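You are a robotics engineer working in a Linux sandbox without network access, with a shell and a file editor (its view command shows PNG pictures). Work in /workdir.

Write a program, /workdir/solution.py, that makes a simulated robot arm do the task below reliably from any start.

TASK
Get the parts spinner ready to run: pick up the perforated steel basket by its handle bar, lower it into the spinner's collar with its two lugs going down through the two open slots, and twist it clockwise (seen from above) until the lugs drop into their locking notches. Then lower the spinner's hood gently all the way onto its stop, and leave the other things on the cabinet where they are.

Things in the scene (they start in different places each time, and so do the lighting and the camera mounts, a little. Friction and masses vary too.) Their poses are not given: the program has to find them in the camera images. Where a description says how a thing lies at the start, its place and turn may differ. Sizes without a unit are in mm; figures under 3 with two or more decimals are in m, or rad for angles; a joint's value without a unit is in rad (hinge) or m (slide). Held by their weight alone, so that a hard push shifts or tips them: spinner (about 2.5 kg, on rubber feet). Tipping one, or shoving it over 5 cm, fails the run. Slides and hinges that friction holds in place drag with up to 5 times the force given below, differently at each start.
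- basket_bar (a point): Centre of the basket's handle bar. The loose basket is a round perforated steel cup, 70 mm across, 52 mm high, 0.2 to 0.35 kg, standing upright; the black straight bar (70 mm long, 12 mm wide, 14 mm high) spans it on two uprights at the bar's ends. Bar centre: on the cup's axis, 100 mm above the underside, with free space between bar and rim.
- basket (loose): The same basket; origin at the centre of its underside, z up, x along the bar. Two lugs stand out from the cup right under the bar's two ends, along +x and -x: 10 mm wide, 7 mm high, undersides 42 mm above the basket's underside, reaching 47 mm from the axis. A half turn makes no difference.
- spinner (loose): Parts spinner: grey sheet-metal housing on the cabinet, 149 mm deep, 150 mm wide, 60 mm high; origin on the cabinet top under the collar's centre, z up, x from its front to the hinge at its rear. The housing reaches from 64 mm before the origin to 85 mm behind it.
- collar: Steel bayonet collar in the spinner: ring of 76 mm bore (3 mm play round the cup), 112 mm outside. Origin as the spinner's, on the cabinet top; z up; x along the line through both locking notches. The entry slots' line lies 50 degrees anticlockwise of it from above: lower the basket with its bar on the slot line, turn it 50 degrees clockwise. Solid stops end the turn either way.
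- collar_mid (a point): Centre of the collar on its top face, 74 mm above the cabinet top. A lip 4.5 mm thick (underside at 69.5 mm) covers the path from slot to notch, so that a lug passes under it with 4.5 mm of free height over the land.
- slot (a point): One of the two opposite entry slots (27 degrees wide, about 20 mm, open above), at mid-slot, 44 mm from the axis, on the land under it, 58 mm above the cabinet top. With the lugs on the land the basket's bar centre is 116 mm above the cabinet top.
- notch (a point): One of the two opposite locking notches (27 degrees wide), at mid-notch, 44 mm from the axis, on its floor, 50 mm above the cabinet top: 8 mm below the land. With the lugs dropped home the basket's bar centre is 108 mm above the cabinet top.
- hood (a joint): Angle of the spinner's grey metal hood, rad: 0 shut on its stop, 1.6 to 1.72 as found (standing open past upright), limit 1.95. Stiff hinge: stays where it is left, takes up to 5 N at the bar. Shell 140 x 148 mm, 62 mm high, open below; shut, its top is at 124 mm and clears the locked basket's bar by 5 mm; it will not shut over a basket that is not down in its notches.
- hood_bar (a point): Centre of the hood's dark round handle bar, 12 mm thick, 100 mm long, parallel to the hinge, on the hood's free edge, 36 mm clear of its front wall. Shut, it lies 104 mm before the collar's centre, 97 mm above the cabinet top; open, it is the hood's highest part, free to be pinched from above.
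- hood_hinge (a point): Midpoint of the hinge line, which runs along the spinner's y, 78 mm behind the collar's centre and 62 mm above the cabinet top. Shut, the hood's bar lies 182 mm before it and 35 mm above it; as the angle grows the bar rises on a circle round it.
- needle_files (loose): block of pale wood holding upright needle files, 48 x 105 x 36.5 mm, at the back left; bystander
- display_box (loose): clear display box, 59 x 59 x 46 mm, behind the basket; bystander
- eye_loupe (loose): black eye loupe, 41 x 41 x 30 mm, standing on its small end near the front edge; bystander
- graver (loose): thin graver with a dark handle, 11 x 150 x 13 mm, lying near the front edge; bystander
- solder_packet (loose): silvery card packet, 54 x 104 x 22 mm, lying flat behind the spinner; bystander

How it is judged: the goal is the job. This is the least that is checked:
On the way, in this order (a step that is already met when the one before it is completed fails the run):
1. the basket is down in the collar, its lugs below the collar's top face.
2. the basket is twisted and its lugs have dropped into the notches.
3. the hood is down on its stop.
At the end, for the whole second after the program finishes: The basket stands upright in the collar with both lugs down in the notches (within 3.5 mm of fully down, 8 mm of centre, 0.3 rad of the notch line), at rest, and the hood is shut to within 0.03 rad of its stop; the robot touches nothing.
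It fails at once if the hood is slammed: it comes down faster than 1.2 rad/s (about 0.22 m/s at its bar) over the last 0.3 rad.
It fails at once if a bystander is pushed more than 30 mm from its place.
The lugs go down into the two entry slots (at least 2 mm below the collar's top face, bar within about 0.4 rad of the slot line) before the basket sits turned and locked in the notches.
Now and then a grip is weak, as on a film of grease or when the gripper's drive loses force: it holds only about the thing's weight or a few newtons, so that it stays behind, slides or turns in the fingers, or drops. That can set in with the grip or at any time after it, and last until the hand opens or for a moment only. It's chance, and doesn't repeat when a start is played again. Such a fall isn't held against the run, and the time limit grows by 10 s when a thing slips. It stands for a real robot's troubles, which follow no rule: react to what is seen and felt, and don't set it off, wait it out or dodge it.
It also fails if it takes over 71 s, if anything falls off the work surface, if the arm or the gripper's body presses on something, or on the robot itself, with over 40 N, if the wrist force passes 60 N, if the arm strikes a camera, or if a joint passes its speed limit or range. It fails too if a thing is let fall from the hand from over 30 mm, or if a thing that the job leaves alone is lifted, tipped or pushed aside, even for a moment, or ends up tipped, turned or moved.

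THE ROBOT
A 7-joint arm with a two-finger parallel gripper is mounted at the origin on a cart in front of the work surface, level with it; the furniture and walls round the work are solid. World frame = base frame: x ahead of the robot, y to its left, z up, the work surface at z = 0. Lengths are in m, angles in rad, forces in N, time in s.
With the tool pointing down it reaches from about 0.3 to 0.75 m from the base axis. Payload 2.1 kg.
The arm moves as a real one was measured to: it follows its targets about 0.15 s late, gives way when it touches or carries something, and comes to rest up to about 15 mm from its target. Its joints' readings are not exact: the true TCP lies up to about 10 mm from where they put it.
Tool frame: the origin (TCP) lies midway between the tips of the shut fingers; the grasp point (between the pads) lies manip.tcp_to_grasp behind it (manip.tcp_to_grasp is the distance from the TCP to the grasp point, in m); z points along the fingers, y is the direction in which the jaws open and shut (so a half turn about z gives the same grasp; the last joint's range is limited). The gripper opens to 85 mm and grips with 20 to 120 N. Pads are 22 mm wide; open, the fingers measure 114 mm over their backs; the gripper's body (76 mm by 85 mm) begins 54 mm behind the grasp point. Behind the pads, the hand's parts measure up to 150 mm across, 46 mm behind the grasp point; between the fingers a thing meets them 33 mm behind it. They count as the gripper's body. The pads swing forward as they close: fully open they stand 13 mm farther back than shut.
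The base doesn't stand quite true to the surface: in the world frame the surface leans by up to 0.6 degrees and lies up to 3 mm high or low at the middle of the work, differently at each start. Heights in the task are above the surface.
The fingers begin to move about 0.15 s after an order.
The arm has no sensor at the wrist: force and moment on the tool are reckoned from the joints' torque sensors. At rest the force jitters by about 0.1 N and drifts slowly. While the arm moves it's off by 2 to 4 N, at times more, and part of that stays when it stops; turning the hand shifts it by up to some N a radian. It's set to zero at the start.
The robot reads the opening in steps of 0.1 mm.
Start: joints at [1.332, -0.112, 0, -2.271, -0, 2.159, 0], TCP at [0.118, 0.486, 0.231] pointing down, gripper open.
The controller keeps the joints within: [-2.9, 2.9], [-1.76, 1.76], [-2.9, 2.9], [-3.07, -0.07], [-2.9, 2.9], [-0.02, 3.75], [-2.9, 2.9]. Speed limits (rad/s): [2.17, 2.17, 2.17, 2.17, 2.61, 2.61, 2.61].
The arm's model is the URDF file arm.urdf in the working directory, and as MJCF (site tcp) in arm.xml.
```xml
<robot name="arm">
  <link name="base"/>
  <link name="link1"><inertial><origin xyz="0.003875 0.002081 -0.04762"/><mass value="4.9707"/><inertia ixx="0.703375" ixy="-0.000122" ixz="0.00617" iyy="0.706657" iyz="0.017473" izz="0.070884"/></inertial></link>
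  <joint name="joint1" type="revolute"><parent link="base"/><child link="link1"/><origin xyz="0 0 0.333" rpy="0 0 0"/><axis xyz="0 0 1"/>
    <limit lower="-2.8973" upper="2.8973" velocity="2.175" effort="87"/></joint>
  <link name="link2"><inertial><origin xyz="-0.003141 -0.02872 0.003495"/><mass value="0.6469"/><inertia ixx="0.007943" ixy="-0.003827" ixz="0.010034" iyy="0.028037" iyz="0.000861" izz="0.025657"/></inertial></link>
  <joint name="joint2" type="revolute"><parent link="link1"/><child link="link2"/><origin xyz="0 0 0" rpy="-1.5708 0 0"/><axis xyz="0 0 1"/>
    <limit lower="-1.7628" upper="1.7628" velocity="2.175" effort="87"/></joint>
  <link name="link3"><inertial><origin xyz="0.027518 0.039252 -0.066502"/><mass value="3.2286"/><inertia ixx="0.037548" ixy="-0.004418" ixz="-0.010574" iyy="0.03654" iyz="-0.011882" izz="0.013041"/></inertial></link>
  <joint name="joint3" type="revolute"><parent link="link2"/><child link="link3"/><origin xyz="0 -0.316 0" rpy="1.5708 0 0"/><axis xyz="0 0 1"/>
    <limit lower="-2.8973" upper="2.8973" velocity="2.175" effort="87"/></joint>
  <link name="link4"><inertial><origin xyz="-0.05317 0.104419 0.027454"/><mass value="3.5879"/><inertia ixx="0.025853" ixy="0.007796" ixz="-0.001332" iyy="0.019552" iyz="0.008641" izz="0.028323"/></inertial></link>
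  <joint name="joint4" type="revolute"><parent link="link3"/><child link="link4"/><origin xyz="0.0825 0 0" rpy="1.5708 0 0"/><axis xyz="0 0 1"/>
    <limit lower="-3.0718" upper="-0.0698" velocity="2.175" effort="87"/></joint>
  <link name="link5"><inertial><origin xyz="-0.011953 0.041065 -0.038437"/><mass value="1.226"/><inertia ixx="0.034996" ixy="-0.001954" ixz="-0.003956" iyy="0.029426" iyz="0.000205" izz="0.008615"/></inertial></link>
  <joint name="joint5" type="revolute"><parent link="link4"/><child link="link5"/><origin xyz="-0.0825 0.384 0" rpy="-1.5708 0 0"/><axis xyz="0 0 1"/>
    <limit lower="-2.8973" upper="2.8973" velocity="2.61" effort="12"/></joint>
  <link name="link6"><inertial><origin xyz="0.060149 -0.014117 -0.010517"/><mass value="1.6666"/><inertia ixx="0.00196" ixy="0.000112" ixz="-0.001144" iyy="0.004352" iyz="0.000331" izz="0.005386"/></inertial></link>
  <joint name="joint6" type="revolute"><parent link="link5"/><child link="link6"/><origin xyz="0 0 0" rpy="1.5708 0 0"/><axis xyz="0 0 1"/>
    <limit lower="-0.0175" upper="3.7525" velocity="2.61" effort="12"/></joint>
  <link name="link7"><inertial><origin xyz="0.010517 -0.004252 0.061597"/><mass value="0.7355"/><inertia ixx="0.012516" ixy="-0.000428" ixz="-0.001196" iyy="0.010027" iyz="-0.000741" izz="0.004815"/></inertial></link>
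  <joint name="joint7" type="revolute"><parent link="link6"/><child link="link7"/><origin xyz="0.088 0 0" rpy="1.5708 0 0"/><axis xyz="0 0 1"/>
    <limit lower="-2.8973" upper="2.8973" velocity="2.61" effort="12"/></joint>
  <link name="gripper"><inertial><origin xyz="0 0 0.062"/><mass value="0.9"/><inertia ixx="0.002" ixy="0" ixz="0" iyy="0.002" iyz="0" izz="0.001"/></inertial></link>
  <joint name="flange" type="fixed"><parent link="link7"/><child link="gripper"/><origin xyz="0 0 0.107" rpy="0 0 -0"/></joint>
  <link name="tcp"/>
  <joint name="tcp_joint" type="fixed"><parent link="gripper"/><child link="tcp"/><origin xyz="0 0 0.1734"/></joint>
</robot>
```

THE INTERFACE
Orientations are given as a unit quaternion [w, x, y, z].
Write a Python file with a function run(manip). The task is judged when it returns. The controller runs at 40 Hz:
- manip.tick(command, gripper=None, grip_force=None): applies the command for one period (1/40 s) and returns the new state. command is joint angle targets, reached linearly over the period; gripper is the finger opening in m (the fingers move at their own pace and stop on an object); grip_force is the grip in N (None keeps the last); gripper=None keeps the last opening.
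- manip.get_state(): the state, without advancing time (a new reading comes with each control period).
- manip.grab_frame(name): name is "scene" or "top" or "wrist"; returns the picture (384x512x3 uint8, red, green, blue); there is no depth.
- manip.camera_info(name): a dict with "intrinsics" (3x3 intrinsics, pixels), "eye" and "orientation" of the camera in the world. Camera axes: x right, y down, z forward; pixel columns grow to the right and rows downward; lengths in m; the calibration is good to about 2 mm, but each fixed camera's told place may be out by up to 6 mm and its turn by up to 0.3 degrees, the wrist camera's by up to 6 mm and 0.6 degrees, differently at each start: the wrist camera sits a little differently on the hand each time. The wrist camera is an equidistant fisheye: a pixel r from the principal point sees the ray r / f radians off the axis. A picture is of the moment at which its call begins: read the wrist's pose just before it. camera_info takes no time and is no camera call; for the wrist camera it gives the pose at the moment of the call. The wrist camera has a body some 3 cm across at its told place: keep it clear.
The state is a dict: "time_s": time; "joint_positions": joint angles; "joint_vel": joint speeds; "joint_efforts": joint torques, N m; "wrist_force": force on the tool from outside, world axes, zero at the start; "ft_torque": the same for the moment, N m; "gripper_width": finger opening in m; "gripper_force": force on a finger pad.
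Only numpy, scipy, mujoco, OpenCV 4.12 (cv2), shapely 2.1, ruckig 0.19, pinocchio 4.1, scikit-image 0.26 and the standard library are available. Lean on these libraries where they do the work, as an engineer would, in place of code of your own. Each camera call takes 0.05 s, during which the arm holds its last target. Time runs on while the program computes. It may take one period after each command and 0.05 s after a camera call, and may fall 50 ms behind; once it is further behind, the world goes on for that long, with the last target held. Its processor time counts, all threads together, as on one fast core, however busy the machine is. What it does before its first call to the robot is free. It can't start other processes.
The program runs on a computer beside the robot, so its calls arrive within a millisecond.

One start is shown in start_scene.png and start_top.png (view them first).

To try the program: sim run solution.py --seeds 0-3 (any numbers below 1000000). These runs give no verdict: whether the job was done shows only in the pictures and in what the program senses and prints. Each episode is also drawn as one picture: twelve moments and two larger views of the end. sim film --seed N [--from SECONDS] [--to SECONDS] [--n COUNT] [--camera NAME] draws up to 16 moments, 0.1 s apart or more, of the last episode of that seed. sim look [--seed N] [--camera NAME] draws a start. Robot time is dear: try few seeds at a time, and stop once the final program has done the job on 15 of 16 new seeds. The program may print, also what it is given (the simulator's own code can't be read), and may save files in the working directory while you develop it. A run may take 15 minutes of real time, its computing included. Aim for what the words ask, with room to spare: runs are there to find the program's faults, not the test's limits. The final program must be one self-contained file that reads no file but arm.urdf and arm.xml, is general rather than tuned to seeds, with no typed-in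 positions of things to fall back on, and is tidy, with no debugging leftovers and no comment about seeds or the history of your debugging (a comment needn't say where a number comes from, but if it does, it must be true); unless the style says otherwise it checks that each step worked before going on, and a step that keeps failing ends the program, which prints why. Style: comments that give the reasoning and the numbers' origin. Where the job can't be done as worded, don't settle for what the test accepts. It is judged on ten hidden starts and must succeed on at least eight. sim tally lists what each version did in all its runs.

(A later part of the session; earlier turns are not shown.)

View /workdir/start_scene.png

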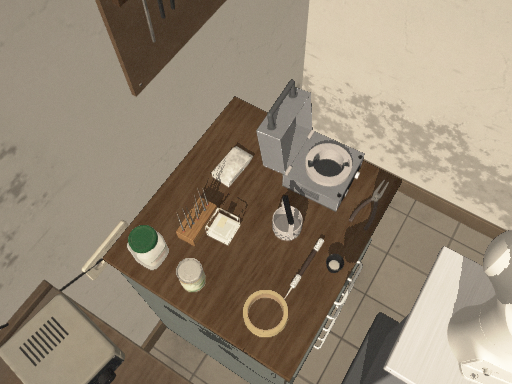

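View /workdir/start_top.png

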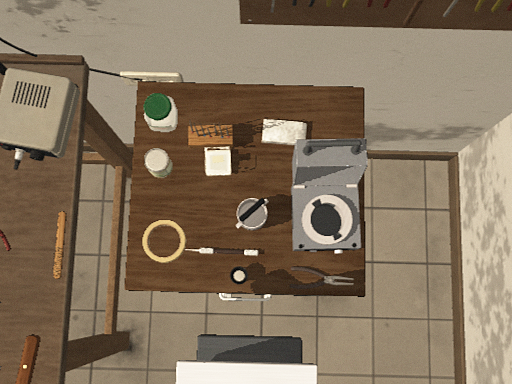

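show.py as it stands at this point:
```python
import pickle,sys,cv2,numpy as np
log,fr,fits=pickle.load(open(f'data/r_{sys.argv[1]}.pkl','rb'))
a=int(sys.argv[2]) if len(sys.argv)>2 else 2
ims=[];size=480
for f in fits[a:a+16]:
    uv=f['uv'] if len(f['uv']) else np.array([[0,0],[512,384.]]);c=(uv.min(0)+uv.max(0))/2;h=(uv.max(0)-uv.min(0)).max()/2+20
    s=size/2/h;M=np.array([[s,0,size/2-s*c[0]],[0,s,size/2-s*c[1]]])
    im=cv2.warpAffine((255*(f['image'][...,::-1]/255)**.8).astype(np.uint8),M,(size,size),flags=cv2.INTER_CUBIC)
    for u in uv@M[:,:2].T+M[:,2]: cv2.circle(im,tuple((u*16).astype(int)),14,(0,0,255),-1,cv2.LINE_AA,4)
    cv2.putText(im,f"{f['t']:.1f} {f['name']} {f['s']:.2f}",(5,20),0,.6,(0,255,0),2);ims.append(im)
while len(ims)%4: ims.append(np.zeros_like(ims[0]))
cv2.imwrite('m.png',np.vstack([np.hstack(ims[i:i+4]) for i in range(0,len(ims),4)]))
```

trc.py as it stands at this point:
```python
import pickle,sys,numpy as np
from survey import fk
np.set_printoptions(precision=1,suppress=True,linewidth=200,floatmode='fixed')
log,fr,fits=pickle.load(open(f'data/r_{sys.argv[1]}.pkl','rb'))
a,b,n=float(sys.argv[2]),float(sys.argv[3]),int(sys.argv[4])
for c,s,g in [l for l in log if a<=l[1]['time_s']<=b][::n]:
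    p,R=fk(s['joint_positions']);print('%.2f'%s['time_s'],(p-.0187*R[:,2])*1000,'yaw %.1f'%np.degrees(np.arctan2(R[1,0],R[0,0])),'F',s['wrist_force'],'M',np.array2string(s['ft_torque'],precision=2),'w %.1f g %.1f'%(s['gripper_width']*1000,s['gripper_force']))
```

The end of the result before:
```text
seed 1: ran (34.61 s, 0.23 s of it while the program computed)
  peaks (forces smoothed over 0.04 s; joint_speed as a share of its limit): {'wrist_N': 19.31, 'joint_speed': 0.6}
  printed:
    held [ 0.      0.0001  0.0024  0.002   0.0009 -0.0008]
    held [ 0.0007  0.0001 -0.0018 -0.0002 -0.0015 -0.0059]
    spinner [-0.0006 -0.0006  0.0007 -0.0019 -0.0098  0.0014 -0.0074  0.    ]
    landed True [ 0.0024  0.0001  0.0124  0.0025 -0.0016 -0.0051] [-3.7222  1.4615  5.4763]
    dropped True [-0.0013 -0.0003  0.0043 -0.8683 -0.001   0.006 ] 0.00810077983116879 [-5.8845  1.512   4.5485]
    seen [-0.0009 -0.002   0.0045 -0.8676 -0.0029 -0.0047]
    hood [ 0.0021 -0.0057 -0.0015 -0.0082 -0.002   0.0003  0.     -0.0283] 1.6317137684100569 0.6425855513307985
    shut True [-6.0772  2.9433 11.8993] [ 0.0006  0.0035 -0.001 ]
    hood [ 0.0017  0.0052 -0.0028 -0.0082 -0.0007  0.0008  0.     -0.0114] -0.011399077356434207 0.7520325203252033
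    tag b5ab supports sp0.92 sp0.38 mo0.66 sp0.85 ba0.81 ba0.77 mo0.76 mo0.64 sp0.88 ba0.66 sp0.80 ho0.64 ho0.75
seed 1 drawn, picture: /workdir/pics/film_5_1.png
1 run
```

View /workdir/pics/film_5_1.png

```bash
cd /workdir; python show.py b5ab; python trc.py b5ab 5 40 6
```

View /workdir/m.png

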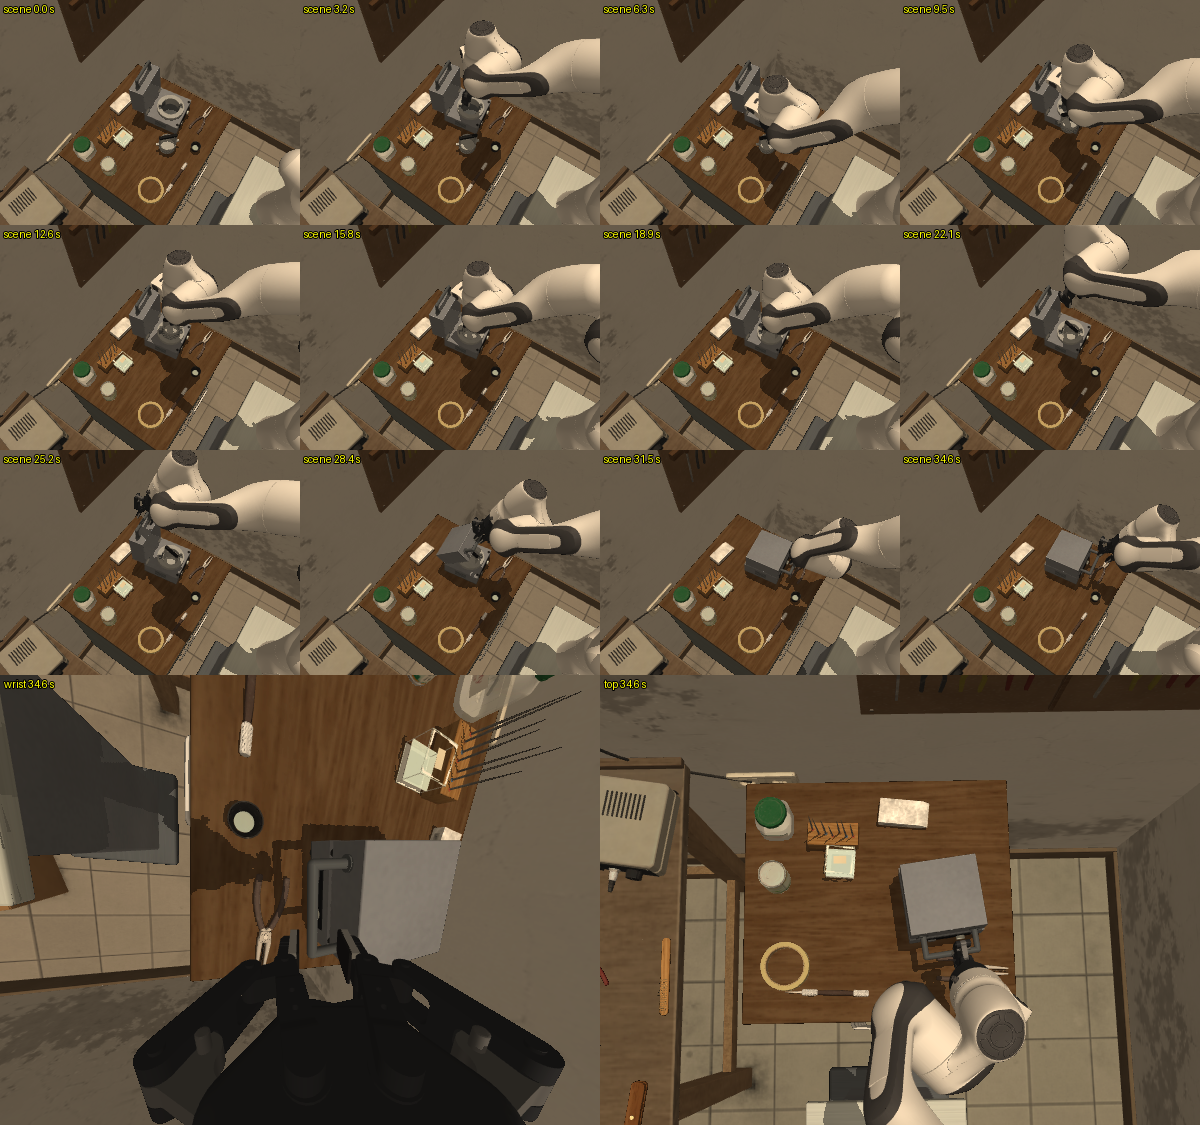

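```text
5.01 [461.6  20.2 170.2] yaw 45.0 F [-1.6 -0.7  0.7] M [-0.04  0.06 -0.00] w 60.0 g 0.0
5.16 [462.5  19.8 166.2] yaw 45.0 F [-1.6  1.2  2.9] M [ 0.12 -0.06  0.13] w 40.5 g 0.0
5.31 [466.0  16.7 154.7] yaw 45.4 F [-1.5  1.7  1.4] M [ 0.07 -0.00  0.17] w 40.0 g 0.0
5.46 [470.2  12.0 142.3] yaw 46.0 F [-1.7 -0.2  0.8] M [ 0.01 -0.02  0.07] w 40.0 g 0.0
5.61 [472.1   9.5 136.5] yaw 46.4 F [-2.2  0.7  0.1] M [0.02 0.05 0.17] w 40.0 g 0.0
5.76 [472.4   9.3 136.9] yaw 46.5 F [-2.3  0.4  1.2] M [0.04 0.03 0.11] w 40.0 g 0.0
5.96 [472.4   9.2 137.0] yaw 46.6 F [-2.5  0.2  1.0] M [0.05 0.07 0.12] w 40.0 g 0.0
6.11 [471.7   9.2 134.9] yaw 46.6 F [-1.9  0.5  0.9] M [0.02 0.07 0.10] w 40.0 g 0.0
6.26 [470.9   9.3 125.4] yaw 46.6 F [-2.5  1.3  1.1] M [0.06 0.05 0.19] w 40.0 g 0.0
6.41 [470.5   9.5 112.4] yaw 46.8 F [-1.9  0.6  1.4] M [0.06 0.00 0.11] w 40.0 g 0.0
6.56 [470.6   9.3 102.0] yaw 46.8 F [ 0.5  1.7 -0.2] M [0.05 0.03 0.12] w 40.0 g 0.0
6.71 [470.7   9.1  98.8] yaw 46.8 F [-0.4  1.3  1.2] M [ 0.10 -0.05  0.10] w 40.0 g 0.0
6.86 [470.7   9.1  98.8] yaw 46.8 F [-0.1  1.4  1.1] M [ 0.08 -0.00  0.10] w 40.0 g 0.0
7.01 [470.7   9.1  98.8] yaw 46.8 F [0.3 1.0 1.3] M [ 0.08 -0.05  0.07] w 37.5 g 0.0
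7.16 [470.7   9.1  98.8] yaw 46.8 F [0.1 1.0 1.0] M [ 0.06 -0.04  0.08] w 15.5 g 0.0
7.31 [470.8   9.1  98.8] yaw 46.8 F [-0.4  1.0  2.1] M [ 0.08 -0.01  0.06] w 11.1 g 59.3
7.46 [470.8   9.1  98.9] yaw 46.8 F [-0.6  0.4 -1.7] M [ 0.02 -0.02  0.06] w 11.1 g 58.9
7.61 [471.1   9.1 101.6] yaw 46.8 F [-0.9  1.0 -4.0] M [-0.02  0.12  0.12] w 11.1 g 58.9
7.76 [470.8   9.0 110.2] yaw 46.8 F [ 0.2  0.1 -2.0] M [ 0.04 -0.01  0.02] w 11.1 g 58.9
7.91 [470.5   8.9 118.0] yaw 46.8 F [-0.9 -0.4 -3.4] M [-0.06  0.17  0.01] w 11.1 g 58.9
8.06 [470.2   8.9 119.0] yaw 46.8 F [-0.5 -0.7 -2.9] M [-0.04  0.10 -0.06] w 11.1 g 58.8
8.26 [470.1   8.9 118.9] yaw 46.8 F [-0.2 -0.8 -2.7] M [-0.02  0.03 -0.03] w 11.1 g 58.8
8.41 [470.1   8.8 122.9] yaw 46.8 F [-1.2  0.8 -5.2] M [-0.04  0.17  0.11] w 11.1 g 58.8
8.56 [470.6   8.6 141.8] yaw 46.9 F [-1.6  0.3 -4.1] M [-0.00  0.12  0.09] w 11.1 g 58.8
8.71 [470.9   8.2 168.9] yaw 46.9 F [-1.0  0.1 -2.7] M [-0.03  0.12  0.05] w 11.1 g 58.8
8.86 [470.2   8.0 186.9] yaw 46.9 F [-1.7  0.2 -0.5] M [0.04 0.03 0.08] w 11.1 g 58.8
9.01 [469.6   8.0 189.1] yaw 46.9 F [-0.9  0.2 -3.3] M [-0.03  0.05  0.06] w 11.1 g 58.8
9.16 [469.4   7.8 187.5] yaw 46.9 F [-1.4 -0.5 -2.3] M [ 0.09  0.10 -0.04] w 11.1 g 58.8
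9.31 [474.8  -0.6 188.2] yaw 46.4 F [-2.7  3.9 -3.3] M [0.25 0.25 0.27] w 11.1 g 58.8
9.46 [488.4 -25.1 189.4] yaw 44.9 F [-1.6  2.4 -3.0] M [0.19 0.19 0.14] w 11.1 g 58.8
9.61 [507.4 -61.3 189.7] yaw 42.8 F [-2.1  0.7 -1.5] M [0.04 0.02 0.14] w 11.1 g 58.8
9.76 [525.8 -96.0 189.2] yaw 40.7 F [-1.8 -0.5 -3.0] M [-0.20  0.05  0.14] w 11.1 g 58.8
9.91 [ 536.8 -117.2  188.5] yaw 39.4 F [-2.9  0.1 -3.3] M [-0.16  0.09  0.22] w 11.1 g 58.8
10.06 [ 539.8 -124.3  188.7] yaw 39.0 F [-1.4  0.1 -3.0] M [-0.11  0.08  0.10] w 11.1 g 58.8
10.21 [ 539.7 -124.5  188.7] yaw 38.9 F [-0.9  0.3 -3.2] M [-0.03  0.11  0.04] w 11.1 g 58.8
10.36 [ 539.6 -125.1  188.7] yaw 38.9 F [-1.1  0.3 -3.2] M [-0.02  0.10  0.03] w 11.1 g 58.8
10.56 [ 539.5 -125.6  188.7] yaw 38.8 F [-0.7  0.8 -2.5] M [0.02 0.06 0.08] w 11.1 g 58.8
10.71 [ 539.4 -125.5  188.4] yaw 38.8 F [-0.5  0.3 -2.3] M [-0.02  0.05  0.06] w 11.1 g 58.8
10.86 [ 539.0 -124.8  185.4] yaw 38.4 F [ 0.3  1.1 -1.6] M [ 0.07 -0.05  0.07] w 11.1 g 58.8
11.01 [ 539.1 -124.3  183.3] yaw 38.3 F [-0.3  0.5 -2.7] M [0.03 0.02 0.04] w 11.1 g 58.8
11.16 [ 539.5 -124.4  182.8] yaw 38.3 F [-0.4  0.6 -3.0] M [0.02 0.04 0.06] w 11.1 g 58.8
11.31 [ 539.5 -124.9  182.6] yaw 38.3 F [-0.8 -0.2 -3.0] M [ 0.01  0.06 -0.01] w 11.1 g 58.8
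11.46 [ 539.5 -125.1  182.6] yaw 38.3 F [-0.6 -0.1 -2.7] M [ 0.01  0.05 -0.01] w 11.1 g 58.8
11.61 [ 539.8 -125.2  182.2] yaw 38.3 F [-0.9  0.2 -2.6] M [0.03 0.09 0.03] w 11.1 g 58.8
11.76 [ 540.4 -125.2  178.2] yaw 38.3 F [-1.1  0.4 -3.7] M [0.02 0.16 0.06] w 11.1 g 58.8
11.91 [ 540.4 -125.1  173.1] yaw 38.3 F [-1.2 -0.6 -2.9] M [ 0.01  0.08 -0.01] w 11.1 g 58.8
12.06 [ 540.3 -125.2  169.2] yaw 38.3 F [-1.2 -1.1 -1.9] M [ 0.03 -0.02 -0.06] w 11.1 g 58.8
12.21 [ 540.2 -125.1  168.5] yaw 38.3 F [-1.1 -0.9 -1.9] M [ 0.00  0.01 -0.05] w 11.1 g 58.8
12.36 [ 540.2 -125.1  168.5] yaw 38.3 F [-1.1 -0.9 -1.6] M [ 0.02 -0.01 -0.06] w 11.1 g 58.8
12.51 [ 540.1 -125.1  166.4] yaw 38.4 F [-1.5  0.0  0.1] M [ 0.10 -0.13  0.06] w 11.1 g 58.8
12.66 [ 540.0 -125.0  161.5] yaw 38.4 F [-2.6  1.4 -0.4] M [ 0.14 -0.08  0.17] w 11.1 g 58.8
12.81 [ 540.1 -124.9  156.9] yaw 38.4 F [-2.8  0.9 -2.0] M [0.08 0.05 0.13] w 11.1 g 58.8
12.96 [ 540.2 -124.8  152.5] yaw 38.4 F [-1.1  0.6 -1.9] M [0.05 0.01 0.08] w 11.1 g 58.8
13.11 [ 540.2 -124.7  148.1] yaw 38.4 F [-1.6  0.0 -1.9] M [0.05 0.02 0.04] w 11.1 g 58.8
13.26 [ 540.2 -124.6  143.6] yaw 38.4 F [-1.5  0.9 -1.6] M [ 0.07 -0.03  0.10] w 11.1 g 58.8
13.41 [ 540.2 -124.6  139.1] yaw 38.4 F [-1.5 -0.2 -1.1] M [ 0.06 -0.06  0.01] w 11.1 g 58.8
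13.56 [ 540.3 -124.5  134.6] yaw 38.5 F [-0.6  0.7 -1.5] M [ 0.07 -0.05  0.07] w 11.1 g 58.8
13.71 [ 540.3 -124.5  130.1] yaw 38.5 F [-1.3  1.3 -2.3] M [0.07 0.03 0.14] w 11.1 g 58.8
13.86 [ 540.3 -124.6  125.6] yaw 38.5 F [-1.4  1.7 -3.4] M [0.05 0.13 0.16] w 11.1 g 58.8
14.01 [ 540.4 -124.6  121.1] yaw 38.5 F [-1.2  0.7 -2.6] M [0.05 0.07 0.09] w 11.1 g 58.8
14.16 [ 540.4 -124.7  116.6] yaw 38.5 F [-1.7  1.0 -1.6] M [0.07 0.01 0.13] w 11.1 g 58.8
14.31 [ 540.9 -125.0  115.0] yaw 38.5 F [-2.3  1.3  2.4] M [0.11 0.30 0.13] w 11.1 g 59.7
14.46 [ 541.1 -125.1  114.9] yaw 38.5 F [-3.9  1.4  6.4] M [0.18 0.64 0.13] w 11.1 g 60.4
14.61 [ 541.1 -125.1  114.9] yaw 38.5 F [-1.9  1.7  3.5] M [0.18 0.15 0.15] w 11.1 g 60.0
14.76 [ 541.3 -125.6  114.8] yaw 38.3 F [-2.1  2.7  6.0] M [0.52 0.23 0.13] w 11.1 g 60.5
14.91 [ 541.4 -125.7  114.9] yaw 38.3 F [-2.0  2.5  3.4] M [0.41 0.08 0.16] w 11.1 g 60.0
15.06 [ 540.7 -126.5  115.0] yaw 38.2 F [-1.3  1.0 -1.2] M [0.12 0.00 0.12] w 11.1 g 59.4
15.21 [ 539.9 -126.8  115.1] yaw 38.2 F [-1.4  0.2 -0.1] M [ 0.27 -0.11 -0.01] w 11.1 g 59.4
15.36 [ 539.9 -126.8  115.1] yaw 38.2 F [-1.3  0.2 -1.3] M [ 0.27 -0.08  0.01] w 11.1 g 59.3
15.51 [ 539.8 -126.8  115.1] yaw 38.2 F [-1.2  0.0 -2.0] M [ 0.21 -0.06 -0.01] w 11.1 g 59.2
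15.66 [ 539.6 -126.8  115.3] yaw 38.2 F [-1.7 -0.3 -3.0] M [ 0.14  0.05 -0.02] w 11.1 g 59.0
15.81 [ 539.8 -126.8  115.8] yaw 38.2 F [-2.2  0.2 -3.4] M [0.15 0.14 0.04] w 11.1 g 59.0
15.96 [ 540.1 -126.9  116.5] yaw 38.2 F [-3.5  0.5 -3.5] M [0.17 0.20 0.10] w 11.1 g 59.0
16.11 [ 540.1 -126.9  116.5] yaw 38.1 F [-3.4 -0.5 -3.0] M [0.14 0.14 0.03] w 11.1 g 59.0
16.26 [ 540.1 -126.9  116.5] yaw 35.9 F [-3.3  0.6 -3.1] M [0.06 0.15 0.14] w 11.1 g 59.0
16.41 [ 540.1 -126.9  116.5] yaw 31.3 F [-2.4  0.5 -2.6] M [0.32 0.18 0.02] w 11.1 g 59.0
16.56 [ 540.1 -126.9  116.5] yaw 25.3 F [-2.6  1.8 -3.4] M [0.35 0.15 0.10] w 11.1 g 58.9
16.71 [ 540.1 -126.9  116.5] yaw 19.3 F [-3.5  0.7 -2.0] M [0.16 0.07 0.05] w 11.1 g 58.9
16.86 [ 540.1 -126.9  116.5] yaw 13.3 F [-2.7  2.4 -3.2] M [0.10 0.17 0.18] w 11.1 g 58.9
17.01 [ 540.1 -126.9  116.5] yaw 7.3 F [-4.1  1.1 -2.9] M [ 0.32  0.26 -0.03] w 11.1 g 58.9
17.16 [ 540.1 -126.9  116.5] yaw 1.3 F [-3.9  3.0 -1.9] M [0.34 0.13 0.08] w 11.1 g 58.9
17.31 [ 540.1 -126.9  116.5] yaw -4.6 F [-3.2  1.2 -3.8] M [ 0.18  0.23 -0.03] w 11.1 g 58.9
17.46 [ 540.0 -127.1  116.5] yaw -9.0 F [-3.5  2.1 -2.4] M [0.14 0.16 0.00] w 11.1 g 58.9
17.61 [ 540.0 -127.1  116.5] yaw -11.1 F [-4.3  2.7 -3.0] M [ 0.32  0.27 -0.02] w 11.1 g 58.9
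17.76 [ 540.0 -127.1  116.5] yaw -11.4 F [-4.5  2.9 -3.5] M [0.33 0.32 0.01] w 11.1 g 58.9
17.91 [ 540.0 -127.1  116.5] yaw -11.4 F [-4.4  2.9 -3.2] M [0.33 0.30 0.02] w 11.1 g 58.9
18.06 [ 540.0 -127.1  116.5] yaw -11.4 F [-4.4  3.0 -3.3] M [0.33 0.31 0.00] w 11.1 g 58.9
18.21 [ 539.5 -127.1  115.3] yaw -11.4 F [-4.1  0.9 -2.0] M [ 0.06  0.13 -0.11] w 11.1 g 58.9
18.36 [ 538.5 -127.0  111.5] yaw -11.4 F [-4.1  1.6 -1.1] M [ 0.18 -0.00 -0.11] w 11.1 g 58.9
18.51 [ 538.6 -127.0  107.1] yaw -11.4 F [-6.1 -0.0  5.9] M [-0.36  0.43 -0.07] w 11.1 g 60.5
18.66 [ 539.2 -127.6  106.9] yaw -11.4 F [-5.9  1.8  4.5] M [ 0.29  0.52 -0.08] w 11.1 g 60.1
18.81 [ 539.4 -127.6  107.0] yaw -11.4 F [-4.9  1.5  0.1] M [ 0.24  0.30 -0.08] w 11.1 g 59.8
18.96 [ 539.3 -127.6  106.9] yaw -11.4 F [-4.4  0.7  2.9] M [ 0.14  0.19 -0.13] w 11.1 g 60.1
19.11 [ 539.4 -127.6  106.9] yaw -11.4 F [-4.6  1.1  0.7] M [ 0.31  0.18 -0.13] w 11.1 g 59.8
19.26 [ 539.2 -127.8  107.1] yaw -11.4 F [-3.5  1.9 -2.3] M [ 0.53 -0.12 -0.13] w 11.1 g 59.3
19.41 [ 539.2 -127.8  107.1] yaw -11.4 F [-3.2  2.2 -2.6] M [ 0.54 -0.07 -0.15] w 11.1 g 59.2
19.56 [ 539.2 -127.8  107.1] yaw -11.4 F [-4.2  0.8  0.1] M [ 0.03  0.18 -0.09] w 13.4 g 0.0
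19.71 [ 539.2 -127.8  107.2] yaw -11.4 F [-4.4  0.8  0.4] M [ 0.10  0.16 -0.13] w 35.6 g 0.0
19.86 [ 539.2 -127.8  107.2] yaw -11.4 F [-4.6  0.3 -0.3] M [ 0.09  0.23 -0.18] w 50.0 g 0.0
20.01 [ 539.2 -127.9  107.7] yaw -11.4 F [-4.4  0.3 -1.0] M [ 0.08  0.24 -0.16] w 50.0 g 0.0
20.16 [ 539.2 -128.1  114.8] yaw -11.4 F [-3.8  2.1 -1.8] M [ 0.16  0.27 -0.02] w 50.0 g 0.0
20.31 [ 539.7 -128.5  131.1] yaw -11.4 F [-3.5  2.1 -3.0] M [0.23 0.37 0.01] w 50.0 g 0.0
20.46 [ 539.7 -128.1  149.9] yaw -11.4 F [-3.5  0.3 -1.0] M [ 0.13  0.29 -0.12] w 50.0 g 0.0
20.61 [ 539.5 -127.4  162.4] yaw -11.4 F [-3.6 -0.0  0.3] M [ 0.07  0.19 -0.16] w 50.0 g 0.0
20.76 [ 539.6 -127.2  165.7] yaw -11.4 F [-4.8 -0.6  1.3] M [ 0.00  0.12 -0.23] w 50.0 g 0.0
20.91 [ 539.6 -127.0  165.7] yaw -11.4 F [-4.9 -0.4  0.3] M [ 0.05  0.19 -0.24] w 50.0 g 0.0
21.06 [ 540.0 -126.7  166.0] yaw -11.4 F [-4.6 -0.7  0.7] M [ 0.03  0.17 -0.24] w 50.0 g 0.0
21.26 [ 540.3 -126.5  166.4] yaw -11.5 F [-4.0 -0.6 -0.1] M [ 0.06  0.22 -0.21] w 50.0 g 0.0
21.41 [ 540.2 -126.5  170.2] yaw -11.5 F [-3.7  0.3 -1.1] M [ 0.07  0.18 -0.13] w 50.0 g 0.0
21.56 [ 540.4 -125.6  187.6] yaw -11.4 F [-2.4  1.3 -1.2] M [0.10 0.18 0.01] w 50.0 g 0.0
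21.71 [ 540.2 -124.4  219.2] yaw -11.4 F [-5.1  2.5 -1.9] M [ 0.19  0.35 -0.02] w 50.0 g 0.0
21.86 [ 539.7 -123.7  256.9] yaw -11.4 F [-5.3  1.8  0.0] M [ 0.13  0.29 -0.10] w 50.0 g 0.0
22.01 [ 539.6 -123.4  288.3] yaw -11.5 F [-3.2  1.7  0.1] M [ 0.14  0.27 -0.01] w 50.0 g 0.0
22.16 [ 539.9 -123.2  305.4] yaw -11.5 F [-4.0  1.7 -0.0] M [ 0.15  0.28 -0.05] w 50.0 g 0.0
22.31 [ 540.1 -123.3  310.2] yaw -11.5 F [-3.7  0.9 -0.1] M [ 0.10  0.21 -0.09] w 50.0 g 0.0
22.46 [ 540.2 -123.1  310.7] yaw -11.5 F [-4.0  0.5 -0.8] M [ 0.09  0.25 -0.11] w 50.0 g 0.0
22.61 [ 542.4 -121.9  312.1] yaw -13.4 F [-6.1  2.7 -0.5] M [ 0.13  0.34 -0.04] w 50.0 g 0.0
22.76 [ 551.4 -120.4  313.5] yaw -19.9 F [-4.5  0.5  0.4] M [ 0.05  0.31 -0.15] w 50.0 g 0.0
22.91 [ 566.5 -118.0  312.9] yaw -30.3 F [-5.6  2.8 -0.5] M [ 0.13  0.43 -0.18] w 50.0 g 0.0
23.06 [ 583.5 -115.6  310.6] yaw -41.8 F [-6.3  4.2  0.1] M [ 0.11  0.48 -0.24] w 50.0 g 0.0
23.21 [ 600.5 -113.6  309.0] yaw -53.2 F [-4.7  3.2 -0.9] M [ 0.16  0.60 -0.27] w 50.0 g 0.0
23.36 [ 617.2 -111.4  308.5] yaw -64.3 F [-6.5  3.8 -0.7] M [ 0.18  0.72 -0.44] w 50.0 g 0.0
23.51 [ 631.6 -109.3  308.1] yaw -73.7 F [-5.9  4.8 -1.1] M [ 0.25  0.78 -0.50] w 50.0 g 0.0
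23.66 [ 639.9 -107.9  307.9] yaw -79.1 F [-5.6  4.8 -1.5] M [ 0.29  0.85 -0.47] w 50.0 g 0.0
23.81 [ 642.2 -107.7  308.0] yaw -80.6 F [-5.5  4.5 -1.4] M [ 0.25  0.88 -0.46] w 50.0 g 0.0
24.01 [ 642.5 -107.8  308.1] yaw -80.6 F [-5.3  4.9 -1.3] M [ 0.30  0.87 -0.44] w 50.0 g 0.0
24.16 [ 642.8 -108.0  307.5] yaw -80.7 F [-6.1  5.2  0.0] M [ 0.22  0.89 -0.48] w 44.1 g 0.0
24.31 [ 644.8 -108.7  300.8] yaw -80.9 F [-6.3  5.5 -0.1] M [ 0.24  0.91 -0.52] w 40.0 g 0.0
24.46 [ 648.2 -110.3  288.9] yaw -81.3 F [-5.8  5.0 -0.9] M [ 0.21  0.90 -0.48] w 40.0 g 0.0
24.61 [ 650.8 -112.1  280.6] yaw -81.6 F [-4.1  5.7 -0.8] M [ 0.23  0.86 -0.37] w 40.0 g 0.0
24.76 [ 651.0 -112.7  279.6] yaw -81.7 F [-4.8  6.3 -0.1] M [ 0.22  0.89 -0.40] w 40.0 g 0.0
24.91 [ 651.0 -112.7  279.6] yaw -81.7 F [-4.5  5.8  0.3] M [ 0.20  0.85 -0.36] w 40.0 g 0.0
25.06 [ 652.0 -113.0  275.8] yaw -81.6 F [-5.2  5.5 -0.1] M [ 0.25  0.86 -0.42] w 40.0 g 0.0
25.21 [ 655.6 -112.9  264.1] yaw -81.6 F [-5.4  6.2  1.4] M [ 0.13  0.89 -0.45] w 40.0 g 0.0
25.36 [ 660.1 -111.8  251.0] yaw -81.5 F [-4.8  6.2 -2.0] M [ 0.35  0.86 -0.41] w 40.0 g 0.0
25.51 [ 663.6 -110.9  243.3] yaw -81.5 F [-4.8  5.7 -1.2] M [ 0.26  0.87 -0.44] w 40.0 g 0.0
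25.66 [ 664.3 -110.9  242.6] yaw -81.5 F [-4.9  5.5 -1.1] M [ 0.30  0.84 -0.40] w 40.0 g 0.0
25.81 [ 664.4 -110.9  242.7] yaw -81.5 F [-4.8  5.8 -1.2] M [ 0.29  0.88 -0.39] w 40.0 g 0.0
25.96 [ 664.4 -110.9  242.7] yaw -81.5 F [-4.5  5.8 -1.4] M [ 0.28  0.85 -0.38] w 30.5 g 0.0
26.11 [ 664.4 -110.9  242.7] yaw -81.5 F [-5.8  5.2 -0.6] M [ 0.30  1.08 -0.29] w 11.0 g 26.5
26.26 [ 664.4 -110.9  242.7] yaw -81.5 F [-5.8  5.6 -0.7] M [ 0.31  1.08 -0.31] w 11.0 g 26.5
26.41 [ 664.3 -110.9  242.7] yaw -81.5 F [-4.8  4.9 -1.4] M [ 0.26  0.85 -0.35] w 11.0 g 26.4
26.56 [ 663.9 -111.0  242.9] yaw -81.4 F [ 0.6  5.9 -4.3] M [ 0.49 -0.20 -0.36] w 11.0 g 26.0
26.71 [ 661.1 -111.3  243.6] yaw -81.4 F [ 2.1  6.5 -3.4] M [ 0.44 -0.47 -0.35] w 11.0 g 26.0
26.86 [ 651.5 -112.6  245.7] yaw -81.4 F [ 3.3  6.2 -4.3] M [ 0.50 -0.82 -0.33] w 11.0 g 25.9
27.01 [ 638.4 -114.2  248.1] yaw -81.4 F [ 2.9  7.6 -5.4] M [ 0.78 -0.89 -0.30] w 11.0 g 25.7
27.16 [ 624.7 -115.9  249.5] yaw -81.4 F [ 3.3  5.2 -3.4] M [ 0.56 -0.94 -0.29] w 11.0 g 25.5
27.31 [ 611.0 -117.7  249.9] yaw -81.4 F [ 2.9  7.0 -4.1] M [ 0.73 -1.01 -0.33] w 11.0 g 25.3
27.46 [ 597.5 -119.4  249.4] yaw -81.4 F [ 2.6  6.1 -2.3] M [ 0.83 -1.09 -0.27] w 11.0 g 25.3
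27.61 [ 584.1 -121.1  247.8] yaw -81.4 F [3.1 7.4 0.2] M [ 0.72 -1.12 -0.23] w 11.0 g 25.1
27.76 [ 570.8 -122.7  245.3] yaw -81.4 F [1.6 8.3 3.0] M [ 0.86 -1.05 -0.19] w 11.0 g 25.2
27.91 [ 557.7 -124.3  241.8] yaw -81.3 F [2.4 8.6 0.5] M [ 1.04 -1.18 -0.16] w 11.0 g 24.9
28.06 [ 544.9 -125.9  237.4] yaw -81.3 F [1.6 7.1 3.7] M [ 0.99 -1.06 -0.09] w 11.0 g 24.9
28.21 [ 532.3 -127.5  232.0] yaw -81.3 F [2.0 8.7 2.2] M [ 1.21 -1.13 -0.05] w 11.0 g 24.7
28.36 [ 520.1 -129.0  225.6] yaw -81.2 F [0.1 7.4 6.8] M [ 1.04 -0.88 -0.01] w 11.0 g 24.7
28.51 [ 508.3 -130.4  218.2] yaw -81.2 F [-3.9  8.2  9.5] M [ 1.17 -0.44 -0.07] w 11.0 g 24.9
28.66 [ 497.0 -131.8  209.3] yaw -81.2 F [-4.4  7.9  7.9] M [ 1.21 -0.28 -0.10] w 11.0 g 25.2
28.81 [ 486.2 -133.2  198.6] yaw -81.2 F [-5.9  7.6 10.8] M [1.16 0.18 0.04] w 11.0 g 25.7
28.96 [ 476.2 -134.4  187.2] yaw -81.1 F [-4.8  8.3  7.7] M [1.24 0.10 0.03] w 11.0 g 25.8
29.11 [ 467.6 -135.5  175.6] yaw -81.1 F [-3.4 10.0  5.1] M [ 1.35 -0.02  0.08] w 11.0 g 25.7
29.26 [ 459.6 -136.5  162.8] yaw -81.0 F [-6.9  9.2  7.4] M [ 1.22  0.32 -0.09] w 11.0 g 26.1
29.41 [ 452.8 -137.4  149.6] yaw -81.0 F [-7.2  8.8  6.6] M [ 1.28  0.52 -0.01] w 11.0 g 26.4
29.56 [ 447.1 -138.1  136.4] yaw -81.0 F [-6.3  9.4  7.5] M [1.05 0.64 0.02] w 11.0 g 26.5
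29.71 [ 443.3 -138.6  125.7] yaw -80.9 F [-6.8  7.6  6.5] M [ 1.13  0.59 -0.03] w 11.0 g 26.7
29.86 [ 441.3 -138.9  119.2] yaw -80.9 F [-4.7  8.1  4.6] M [ 1.20  0.13 -0.07] w 11.0 g 26.7
30.01 [ 440.7 -139.0  117.0] yaw -80.9 F [-6.3  8.6  5.7] M [ 1.13  0.36 -0.10] w 11.0 g 26.8
30.16 [ 440.7 -139.0  116.9] yaw -80.9 F [-6.4  8.5  5.3] M [ 1.15  0.37 -0.12] w 11.0 g 26.7
30.31 [ 440.4 -139.0  115.8] yaw -80.9 F [-7.4  8.8  5.4] M [ 1.17  0.45 -0.18] w 11.0 g 26.8
30.46 [ 439.4 -139.2  111.5] yaw -80.9 F [-7.0  9.9  5.8] M [1.12 0.84 0.04] w 11.0 g 27.0
30.61 [ 438.4 -139.3  107.1] yaw -80.9 F [-8.5  9.3  6.4] M [ 1.11  1.02 -0.01] w 11.0 g 27.1
30.76 [ 437.6 -139.5  103.1] yaw -80.9 F [-8.4  9.8  5.3] M [ 1.07  1.11 -0.05] w 11.0 g 27.2
30.91 [ 437.0 -139.6   99.2] yaw -80.9 F [-13.5   9.3  14.2] M [1.51 1.71 0.20] w 11.0 g 28.2
31.06 [ 437.0 -139.6   99.3] yaw -81.0 F [-9.0  7.8  5.2] M [1.13 1.28 0.00] w 11.0 g 27.3
31.21 [ 437.0 -139.6   99.3] yaw -81.0 F [-9.7  8.0  6.8] M [ 1.05  1.33 -0.05] w 11.0 g 27.5
31.36 [ 436.9 -139.5   99.4] yaw -81.0 F [-6.1  5.6  0.8] M [ 0.50  0.95 -0.28] w 11.0 g 26.9
31.51 [ 436.9 -139.5   99.5] yaw -81.0 F [-4.6  4.9 -1.2] M [ 0.31  0.78 -0.37] w 11.0 g 26.7
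31.66 [ 436.9 -139.5   99.5] yaw -81.0 F [-4.5  4.9 -1.3] M [ 0.30  0.72 -0.37] w 11.0 g 26.7
31.81 [ 436.9 -139.5   99.5] yaw -81.0 F [-5.3  4.9 -1.3] M [ 0.26  0.97 -0.40] w 13.4 g 0.0
31.96 [ 436.9 -139.5   99.5] yaw -81.0 F [-4.9  5.0 -0.8] M [ 0.24  0.90 -0.41] w 29.9 g 0.0
32.11 [ 437.2 -139.6  100.2] yaw -81.0 F [-5.2  4.9 -2.3] M [ 0.34  0.93 -0.43] w 30.0 g 0.0
32.26 [ 436.5 -141.0  107.4] yaw -81.0 F [-4.2  4.4 -2.2] M [ 0.29  0.88 -0.36] w 30.0 g 0.0
32.41 [ 430.9 -142.0  122.1] yaw -81.0 F [-4.4  6.6 -1.6] M [ 0.33  0.89 -0.38] w 30.0 g 0.0
32.56 [ 422.4 -142.6  140.5] yaw -81.0 F [-4.4  4.6 -3.1] M [ 0.42  0.88 -0.38] w 30.0 g 0.0
32.71 [ 414.3 -142.9  157.7] yaw -81.0 F [-6.0  5.5 -0.2] M [ 0.24  0.94 -0.47] w 30.0 g 0.0
32.86 [ 409.2 -143.2  169.5] yaw -81.0 F [-4.8  4.6 -1.2] M [ 0.34  0.87 -0.36] w 30.0 g 0.0
33.01 [ 408.1 -143.5  173.0] yaw -81.0 F [-5.0  4.7 -0.9] M [ 0.23  0.87 -0.43] w 30.0 g 0.0
33.16 [ 408.1 -143.6  173.0] yaw -81.0 F [-5.3  4.8 -1.2] M [ 0.27  0.94 -0.43] w 30.0 g 0.0
```

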